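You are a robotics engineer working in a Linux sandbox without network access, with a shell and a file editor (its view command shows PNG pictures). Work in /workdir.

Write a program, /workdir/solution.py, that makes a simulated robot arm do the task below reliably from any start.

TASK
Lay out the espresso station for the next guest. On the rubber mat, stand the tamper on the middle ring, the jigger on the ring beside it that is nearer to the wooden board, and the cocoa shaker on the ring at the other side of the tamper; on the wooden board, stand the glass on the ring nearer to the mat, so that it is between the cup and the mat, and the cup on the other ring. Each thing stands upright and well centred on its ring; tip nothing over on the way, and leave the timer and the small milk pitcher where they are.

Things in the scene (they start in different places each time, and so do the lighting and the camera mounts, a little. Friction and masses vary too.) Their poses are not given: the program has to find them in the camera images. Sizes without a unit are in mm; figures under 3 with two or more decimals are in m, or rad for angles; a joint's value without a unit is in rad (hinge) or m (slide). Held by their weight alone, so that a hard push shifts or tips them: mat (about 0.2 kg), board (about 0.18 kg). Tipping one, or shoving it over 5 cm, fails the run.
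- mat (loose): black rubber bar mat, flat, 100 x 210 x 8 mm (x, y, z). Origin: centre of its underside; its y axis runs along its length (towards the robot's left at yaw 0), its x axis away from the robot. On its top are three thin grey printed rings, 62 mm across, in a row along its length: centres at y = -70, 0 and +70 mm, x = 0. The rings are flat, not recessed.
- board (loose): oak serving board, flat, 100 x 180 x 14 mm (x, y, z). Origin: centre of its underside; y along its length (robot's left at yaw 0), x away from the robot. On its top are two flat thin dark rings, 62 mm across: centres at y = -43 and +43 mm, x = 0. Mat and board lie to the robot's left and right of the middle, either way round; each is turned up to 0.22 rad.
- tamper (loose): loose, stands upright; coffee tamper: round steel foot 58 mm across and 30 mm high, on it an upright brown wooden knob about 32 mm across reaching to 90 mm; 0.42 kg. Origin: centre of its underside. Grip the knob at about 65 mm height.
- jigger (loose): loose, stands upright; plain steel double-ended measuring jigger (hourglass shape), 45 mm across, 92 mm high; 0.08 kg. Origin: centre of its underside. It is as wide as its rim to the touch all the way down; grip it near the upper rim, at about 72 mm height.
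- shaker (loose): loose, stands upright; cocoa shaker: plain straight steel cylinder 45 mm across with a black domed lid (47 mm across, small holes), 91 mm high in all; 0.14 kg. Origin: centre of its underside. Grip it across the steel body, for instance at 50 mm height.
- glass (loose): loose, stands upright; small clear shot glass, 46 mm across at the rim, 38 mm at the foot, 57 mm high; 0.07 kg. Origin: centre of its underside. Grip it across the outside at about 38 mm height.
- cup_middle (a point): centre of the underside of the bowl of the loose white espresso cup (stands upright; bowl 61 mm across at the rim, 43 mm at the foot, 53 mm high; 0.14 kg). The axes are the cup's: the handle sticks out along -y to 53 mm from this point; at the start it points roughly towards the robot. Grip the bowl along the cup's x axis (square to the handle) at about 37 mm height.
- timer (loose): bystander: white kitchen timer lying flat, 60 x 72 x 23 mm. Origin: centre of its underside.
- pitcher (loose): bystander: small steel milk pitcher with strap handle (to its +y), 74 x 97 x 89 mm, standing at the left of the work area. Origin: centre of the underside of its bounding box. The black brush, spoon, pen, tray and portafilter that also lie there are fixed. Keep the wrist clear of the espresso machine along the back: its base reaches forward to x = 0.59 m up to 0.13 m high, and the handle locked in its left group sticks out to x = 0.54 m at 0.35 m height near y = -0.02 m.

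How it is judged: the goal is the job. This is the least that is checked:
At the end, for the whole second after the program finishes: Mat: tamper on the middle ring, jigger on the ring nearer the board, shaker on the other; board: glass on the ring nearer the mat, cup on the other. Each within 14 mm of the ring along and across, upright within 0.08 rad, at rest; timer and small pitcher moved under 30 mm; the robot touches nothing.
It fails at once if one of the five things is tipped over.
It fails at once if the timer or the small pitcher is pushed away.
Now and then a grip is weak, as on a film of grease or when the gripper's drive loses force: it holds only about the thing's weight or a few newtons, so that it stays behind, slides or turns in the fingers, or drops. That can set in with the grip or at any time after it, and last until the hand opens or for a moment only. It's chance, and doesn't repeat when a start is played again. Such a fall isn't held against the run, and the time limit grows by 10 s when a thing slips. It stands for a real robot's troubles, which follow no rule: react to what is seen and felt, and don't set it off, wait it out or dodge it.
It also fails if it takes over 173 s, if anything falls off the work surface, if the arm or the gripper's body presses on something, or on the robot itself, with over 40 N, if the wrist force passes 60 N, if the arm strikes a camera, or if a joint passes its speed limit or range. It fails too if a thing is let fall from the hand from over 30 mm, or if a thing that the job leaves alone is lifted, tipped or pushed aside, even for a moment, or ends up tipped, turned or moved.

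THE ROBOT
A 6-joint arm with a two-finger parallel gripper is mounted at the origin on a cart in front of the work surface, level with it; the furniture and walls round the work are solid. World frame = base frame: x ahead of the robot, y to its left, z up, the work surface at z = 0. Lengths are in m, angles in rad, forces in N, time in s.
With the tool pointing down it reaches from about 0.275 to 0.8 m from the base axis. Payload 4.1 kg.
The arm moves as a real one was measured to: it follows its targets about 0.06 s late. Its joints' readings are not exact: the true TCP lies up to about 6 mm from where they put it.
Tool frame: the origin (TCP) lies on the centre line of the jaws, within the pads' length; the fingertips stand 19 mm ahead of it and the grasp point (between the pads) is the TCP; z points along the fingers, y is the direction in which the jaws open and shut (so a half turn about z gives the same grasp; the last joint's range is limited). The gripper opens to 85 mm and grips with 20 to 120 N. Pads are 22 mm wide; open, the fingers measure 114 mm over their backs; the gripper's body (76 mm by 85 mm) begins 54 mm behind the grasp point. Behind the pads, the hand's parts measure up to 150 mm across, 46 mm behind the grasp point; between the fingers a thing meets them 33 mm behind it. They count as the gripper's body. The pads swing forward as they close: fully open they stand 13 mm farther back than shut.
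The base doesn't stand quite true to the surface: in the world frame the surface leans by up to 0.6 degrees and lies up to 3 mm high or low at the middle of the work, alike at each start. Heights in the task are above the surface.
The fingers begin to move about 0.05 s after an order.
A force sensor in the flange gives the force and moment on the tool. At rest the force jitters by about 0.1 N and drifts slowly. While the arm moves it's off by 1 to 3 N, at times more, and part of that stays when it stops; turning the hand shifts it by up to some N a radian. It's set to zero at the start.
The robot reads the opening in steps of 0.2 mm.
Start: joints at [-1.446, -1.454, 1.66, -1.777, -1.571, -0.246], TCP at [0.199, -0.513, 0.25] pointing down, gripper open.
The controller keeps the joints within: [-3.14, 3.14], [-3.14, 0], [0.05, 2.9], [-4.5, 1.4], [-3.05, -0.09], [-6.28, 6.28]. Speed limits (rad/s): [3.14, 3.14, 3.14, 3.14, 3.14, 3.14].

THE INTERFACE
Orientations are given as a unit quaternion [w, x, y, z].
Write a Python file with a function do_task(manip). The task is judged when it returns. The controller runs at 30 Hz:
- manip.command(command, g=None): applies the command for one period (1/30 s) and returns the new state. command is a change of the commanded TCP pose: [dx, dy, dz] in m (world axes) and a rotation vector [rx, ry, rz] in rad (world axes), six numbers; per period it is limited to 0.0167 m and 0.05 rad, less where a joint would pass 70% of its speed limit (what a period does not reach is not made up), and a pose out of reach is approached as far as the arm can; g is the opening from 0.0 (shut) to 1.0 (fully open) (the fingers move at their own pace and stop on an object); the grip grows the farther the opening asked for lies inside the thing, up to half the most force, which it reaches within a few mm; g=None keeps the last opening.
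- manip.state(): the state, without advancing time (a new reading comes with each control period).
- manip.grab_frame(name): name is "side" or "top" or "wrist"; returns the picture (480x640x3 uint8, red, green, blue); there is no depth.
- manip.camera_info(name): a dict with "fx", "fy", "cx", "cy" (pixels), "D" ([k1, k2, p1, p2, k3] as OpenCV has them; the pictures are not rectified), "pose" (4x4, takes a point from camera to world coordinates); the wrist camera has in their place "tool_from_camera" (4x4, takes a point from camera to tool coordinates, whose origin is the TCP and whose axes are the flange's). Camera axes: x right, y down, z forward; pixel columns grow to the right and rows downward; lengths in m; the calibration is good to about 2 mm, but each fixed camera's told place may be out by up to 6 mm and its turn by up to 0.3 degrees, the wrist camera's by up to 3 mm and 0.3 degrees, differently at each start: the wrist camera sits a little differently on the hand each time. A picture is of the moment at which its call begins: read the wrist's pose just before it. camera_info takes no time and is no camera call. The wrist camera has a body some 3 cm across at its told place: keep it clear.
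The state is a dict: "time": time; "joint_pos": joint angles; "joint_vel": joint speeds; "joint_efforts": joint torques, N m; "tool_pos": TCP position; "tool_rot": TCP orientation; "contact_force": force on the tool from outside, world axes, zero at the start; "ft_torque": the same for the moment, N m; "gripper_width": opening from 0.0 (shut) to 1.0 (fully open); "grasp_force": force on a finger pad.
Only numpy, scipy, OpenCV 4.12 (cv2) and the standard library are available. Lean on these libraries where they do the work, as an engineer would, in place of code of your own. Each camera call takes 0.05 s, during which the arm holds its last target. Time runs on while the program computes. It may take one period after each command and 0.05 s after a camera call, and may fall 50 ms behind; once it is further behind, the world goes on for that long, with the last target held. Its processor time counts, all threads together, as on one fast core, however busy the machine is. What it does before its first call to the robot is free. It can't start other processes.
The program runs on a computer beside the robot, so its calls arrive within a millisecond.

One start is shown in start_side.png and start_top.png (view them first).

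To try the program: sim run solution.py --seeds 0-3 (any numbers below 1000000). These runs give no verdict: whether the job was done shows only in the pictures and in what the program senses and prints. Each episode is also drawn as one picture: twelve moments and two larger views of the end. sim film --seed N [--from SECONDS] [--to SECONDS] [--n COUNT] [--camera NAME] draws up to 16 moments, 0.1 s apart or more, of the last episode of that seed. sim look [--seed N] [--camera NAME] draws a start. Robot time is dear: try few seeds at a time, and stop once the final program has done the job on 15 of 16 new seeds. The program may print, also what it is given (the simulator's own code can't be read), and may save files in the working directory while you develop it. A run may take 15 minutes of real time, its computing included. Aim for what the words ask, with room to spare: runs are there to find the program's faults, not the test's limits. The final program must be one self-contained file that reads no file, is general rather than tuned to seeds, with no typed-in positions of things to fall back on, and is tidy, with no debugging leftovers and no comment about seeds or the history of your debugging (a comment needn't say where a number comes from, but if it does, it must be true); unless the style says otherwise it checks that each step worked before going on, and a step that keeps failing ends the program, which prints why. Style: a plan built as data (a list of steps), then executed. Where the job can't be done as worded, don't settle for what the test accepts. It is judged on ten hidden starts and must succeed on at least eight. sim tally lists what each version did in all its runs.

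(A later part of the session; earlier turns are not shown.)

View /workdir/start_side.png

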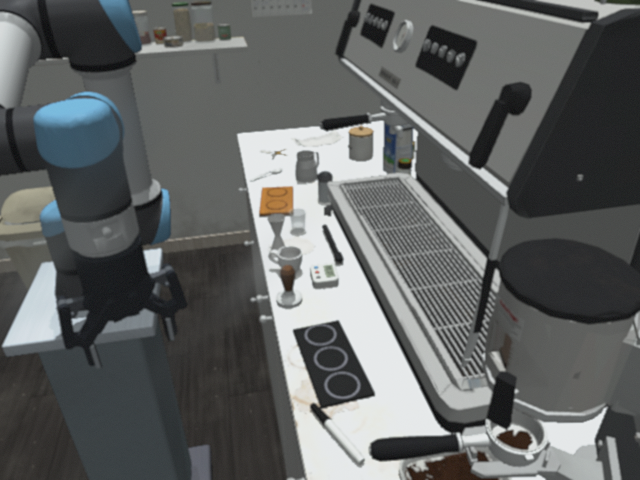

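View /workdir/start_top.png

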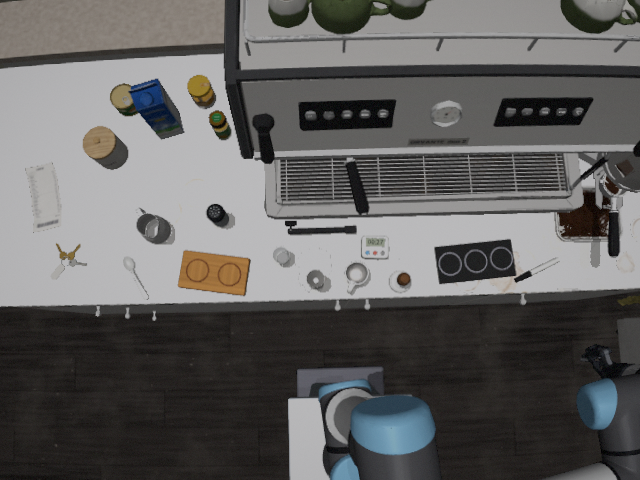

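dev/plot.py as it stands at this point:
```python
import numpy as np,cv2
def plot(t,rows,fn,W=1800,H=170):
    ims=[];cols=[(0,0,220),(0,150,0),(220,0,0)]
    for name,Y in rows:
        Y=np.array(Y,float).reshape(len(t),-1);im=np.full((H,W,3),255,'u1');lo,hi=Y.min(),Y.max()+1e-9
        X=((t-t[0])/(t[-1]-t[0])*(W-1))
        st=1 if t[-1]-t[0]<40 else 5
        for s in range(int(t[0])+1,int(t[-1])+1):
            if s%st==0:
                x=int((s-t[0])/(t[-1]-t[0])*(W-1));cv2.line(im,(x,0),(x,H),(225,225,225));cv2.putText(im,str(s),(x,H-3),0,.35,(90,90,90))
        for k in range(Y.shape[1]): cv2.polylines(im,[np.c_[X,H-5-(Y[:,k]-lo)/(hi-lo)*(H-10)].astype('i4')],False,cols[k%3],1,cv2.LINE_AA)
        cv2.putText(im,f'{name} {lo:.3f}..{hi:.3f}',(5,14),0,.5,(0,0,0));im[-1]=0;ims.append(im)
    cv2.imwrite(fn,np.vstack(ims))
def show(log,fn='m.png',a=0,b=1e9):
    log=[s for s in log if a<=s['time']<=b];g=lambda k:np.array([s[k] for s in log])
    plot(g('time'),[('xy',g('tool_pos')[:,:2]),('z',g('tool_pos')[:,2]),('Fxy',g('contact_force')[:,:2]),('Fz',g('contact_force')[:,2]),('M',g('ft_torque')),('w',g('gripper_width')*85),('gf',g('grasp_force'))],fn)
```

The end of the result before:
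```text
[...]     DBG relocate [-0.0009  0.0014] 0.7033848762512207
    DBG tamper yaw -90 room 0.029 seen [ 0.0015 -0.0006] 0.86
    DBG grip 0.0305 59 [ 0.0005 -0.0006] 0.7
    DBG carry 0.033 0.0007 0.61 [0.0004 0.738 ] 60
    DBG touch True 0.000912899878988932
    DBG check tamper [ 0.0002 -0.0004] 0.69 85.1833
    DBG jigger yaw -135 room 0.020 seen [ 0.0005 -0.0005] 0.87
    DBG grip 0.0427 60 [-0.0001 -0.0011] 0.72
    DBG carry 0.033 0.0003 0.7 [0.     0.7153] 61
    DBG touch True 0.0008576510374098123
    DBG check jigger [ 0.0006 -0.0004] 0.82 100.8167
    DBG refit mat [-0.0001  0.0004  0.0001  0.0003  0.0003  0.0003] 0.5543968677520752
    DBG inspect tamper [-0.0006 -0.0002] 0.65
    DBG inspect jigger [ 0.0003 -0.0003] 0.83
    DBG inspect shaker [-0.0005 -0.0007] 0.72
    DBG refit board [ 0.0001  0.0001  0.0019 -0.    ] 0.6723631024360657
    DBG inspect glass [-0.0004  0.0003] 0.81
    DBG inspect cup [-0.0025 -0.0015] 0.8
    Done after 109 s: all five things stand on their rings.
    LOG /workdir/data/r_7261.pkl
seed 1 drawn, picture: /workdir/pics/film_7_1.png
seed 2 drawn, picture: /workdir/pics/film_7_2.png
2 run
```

View /workdir/pics/film_7_1.png

```bash
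cd /workdir; python3 -c "
import sys,pickle;sys.path.insert(0,'dev');from plot import *
sh,log=pickle.load(open('data/r_6487.pkl','rb'));show(log,'m.png',20,56)
w=[s for s in sh]
def near(sh,t): return cv2.imdecode(min(sh,key=lambda s:abs(s['state']['time']-t))['im'],1)[:,:,::-1]
sh2,_=pickle.load(open('data/r_7261.pkl','rb'))
cv2.imwrite('m2.png',np.vstack([np.hstack([near(sh,t) for t in (29.3,29.5,32)]),np.hstack([near(sh,56.5),near(sh2,64.1),near(sh2,109)])]))
"
```

View /workdir/m.png

View /workdir/m2.png

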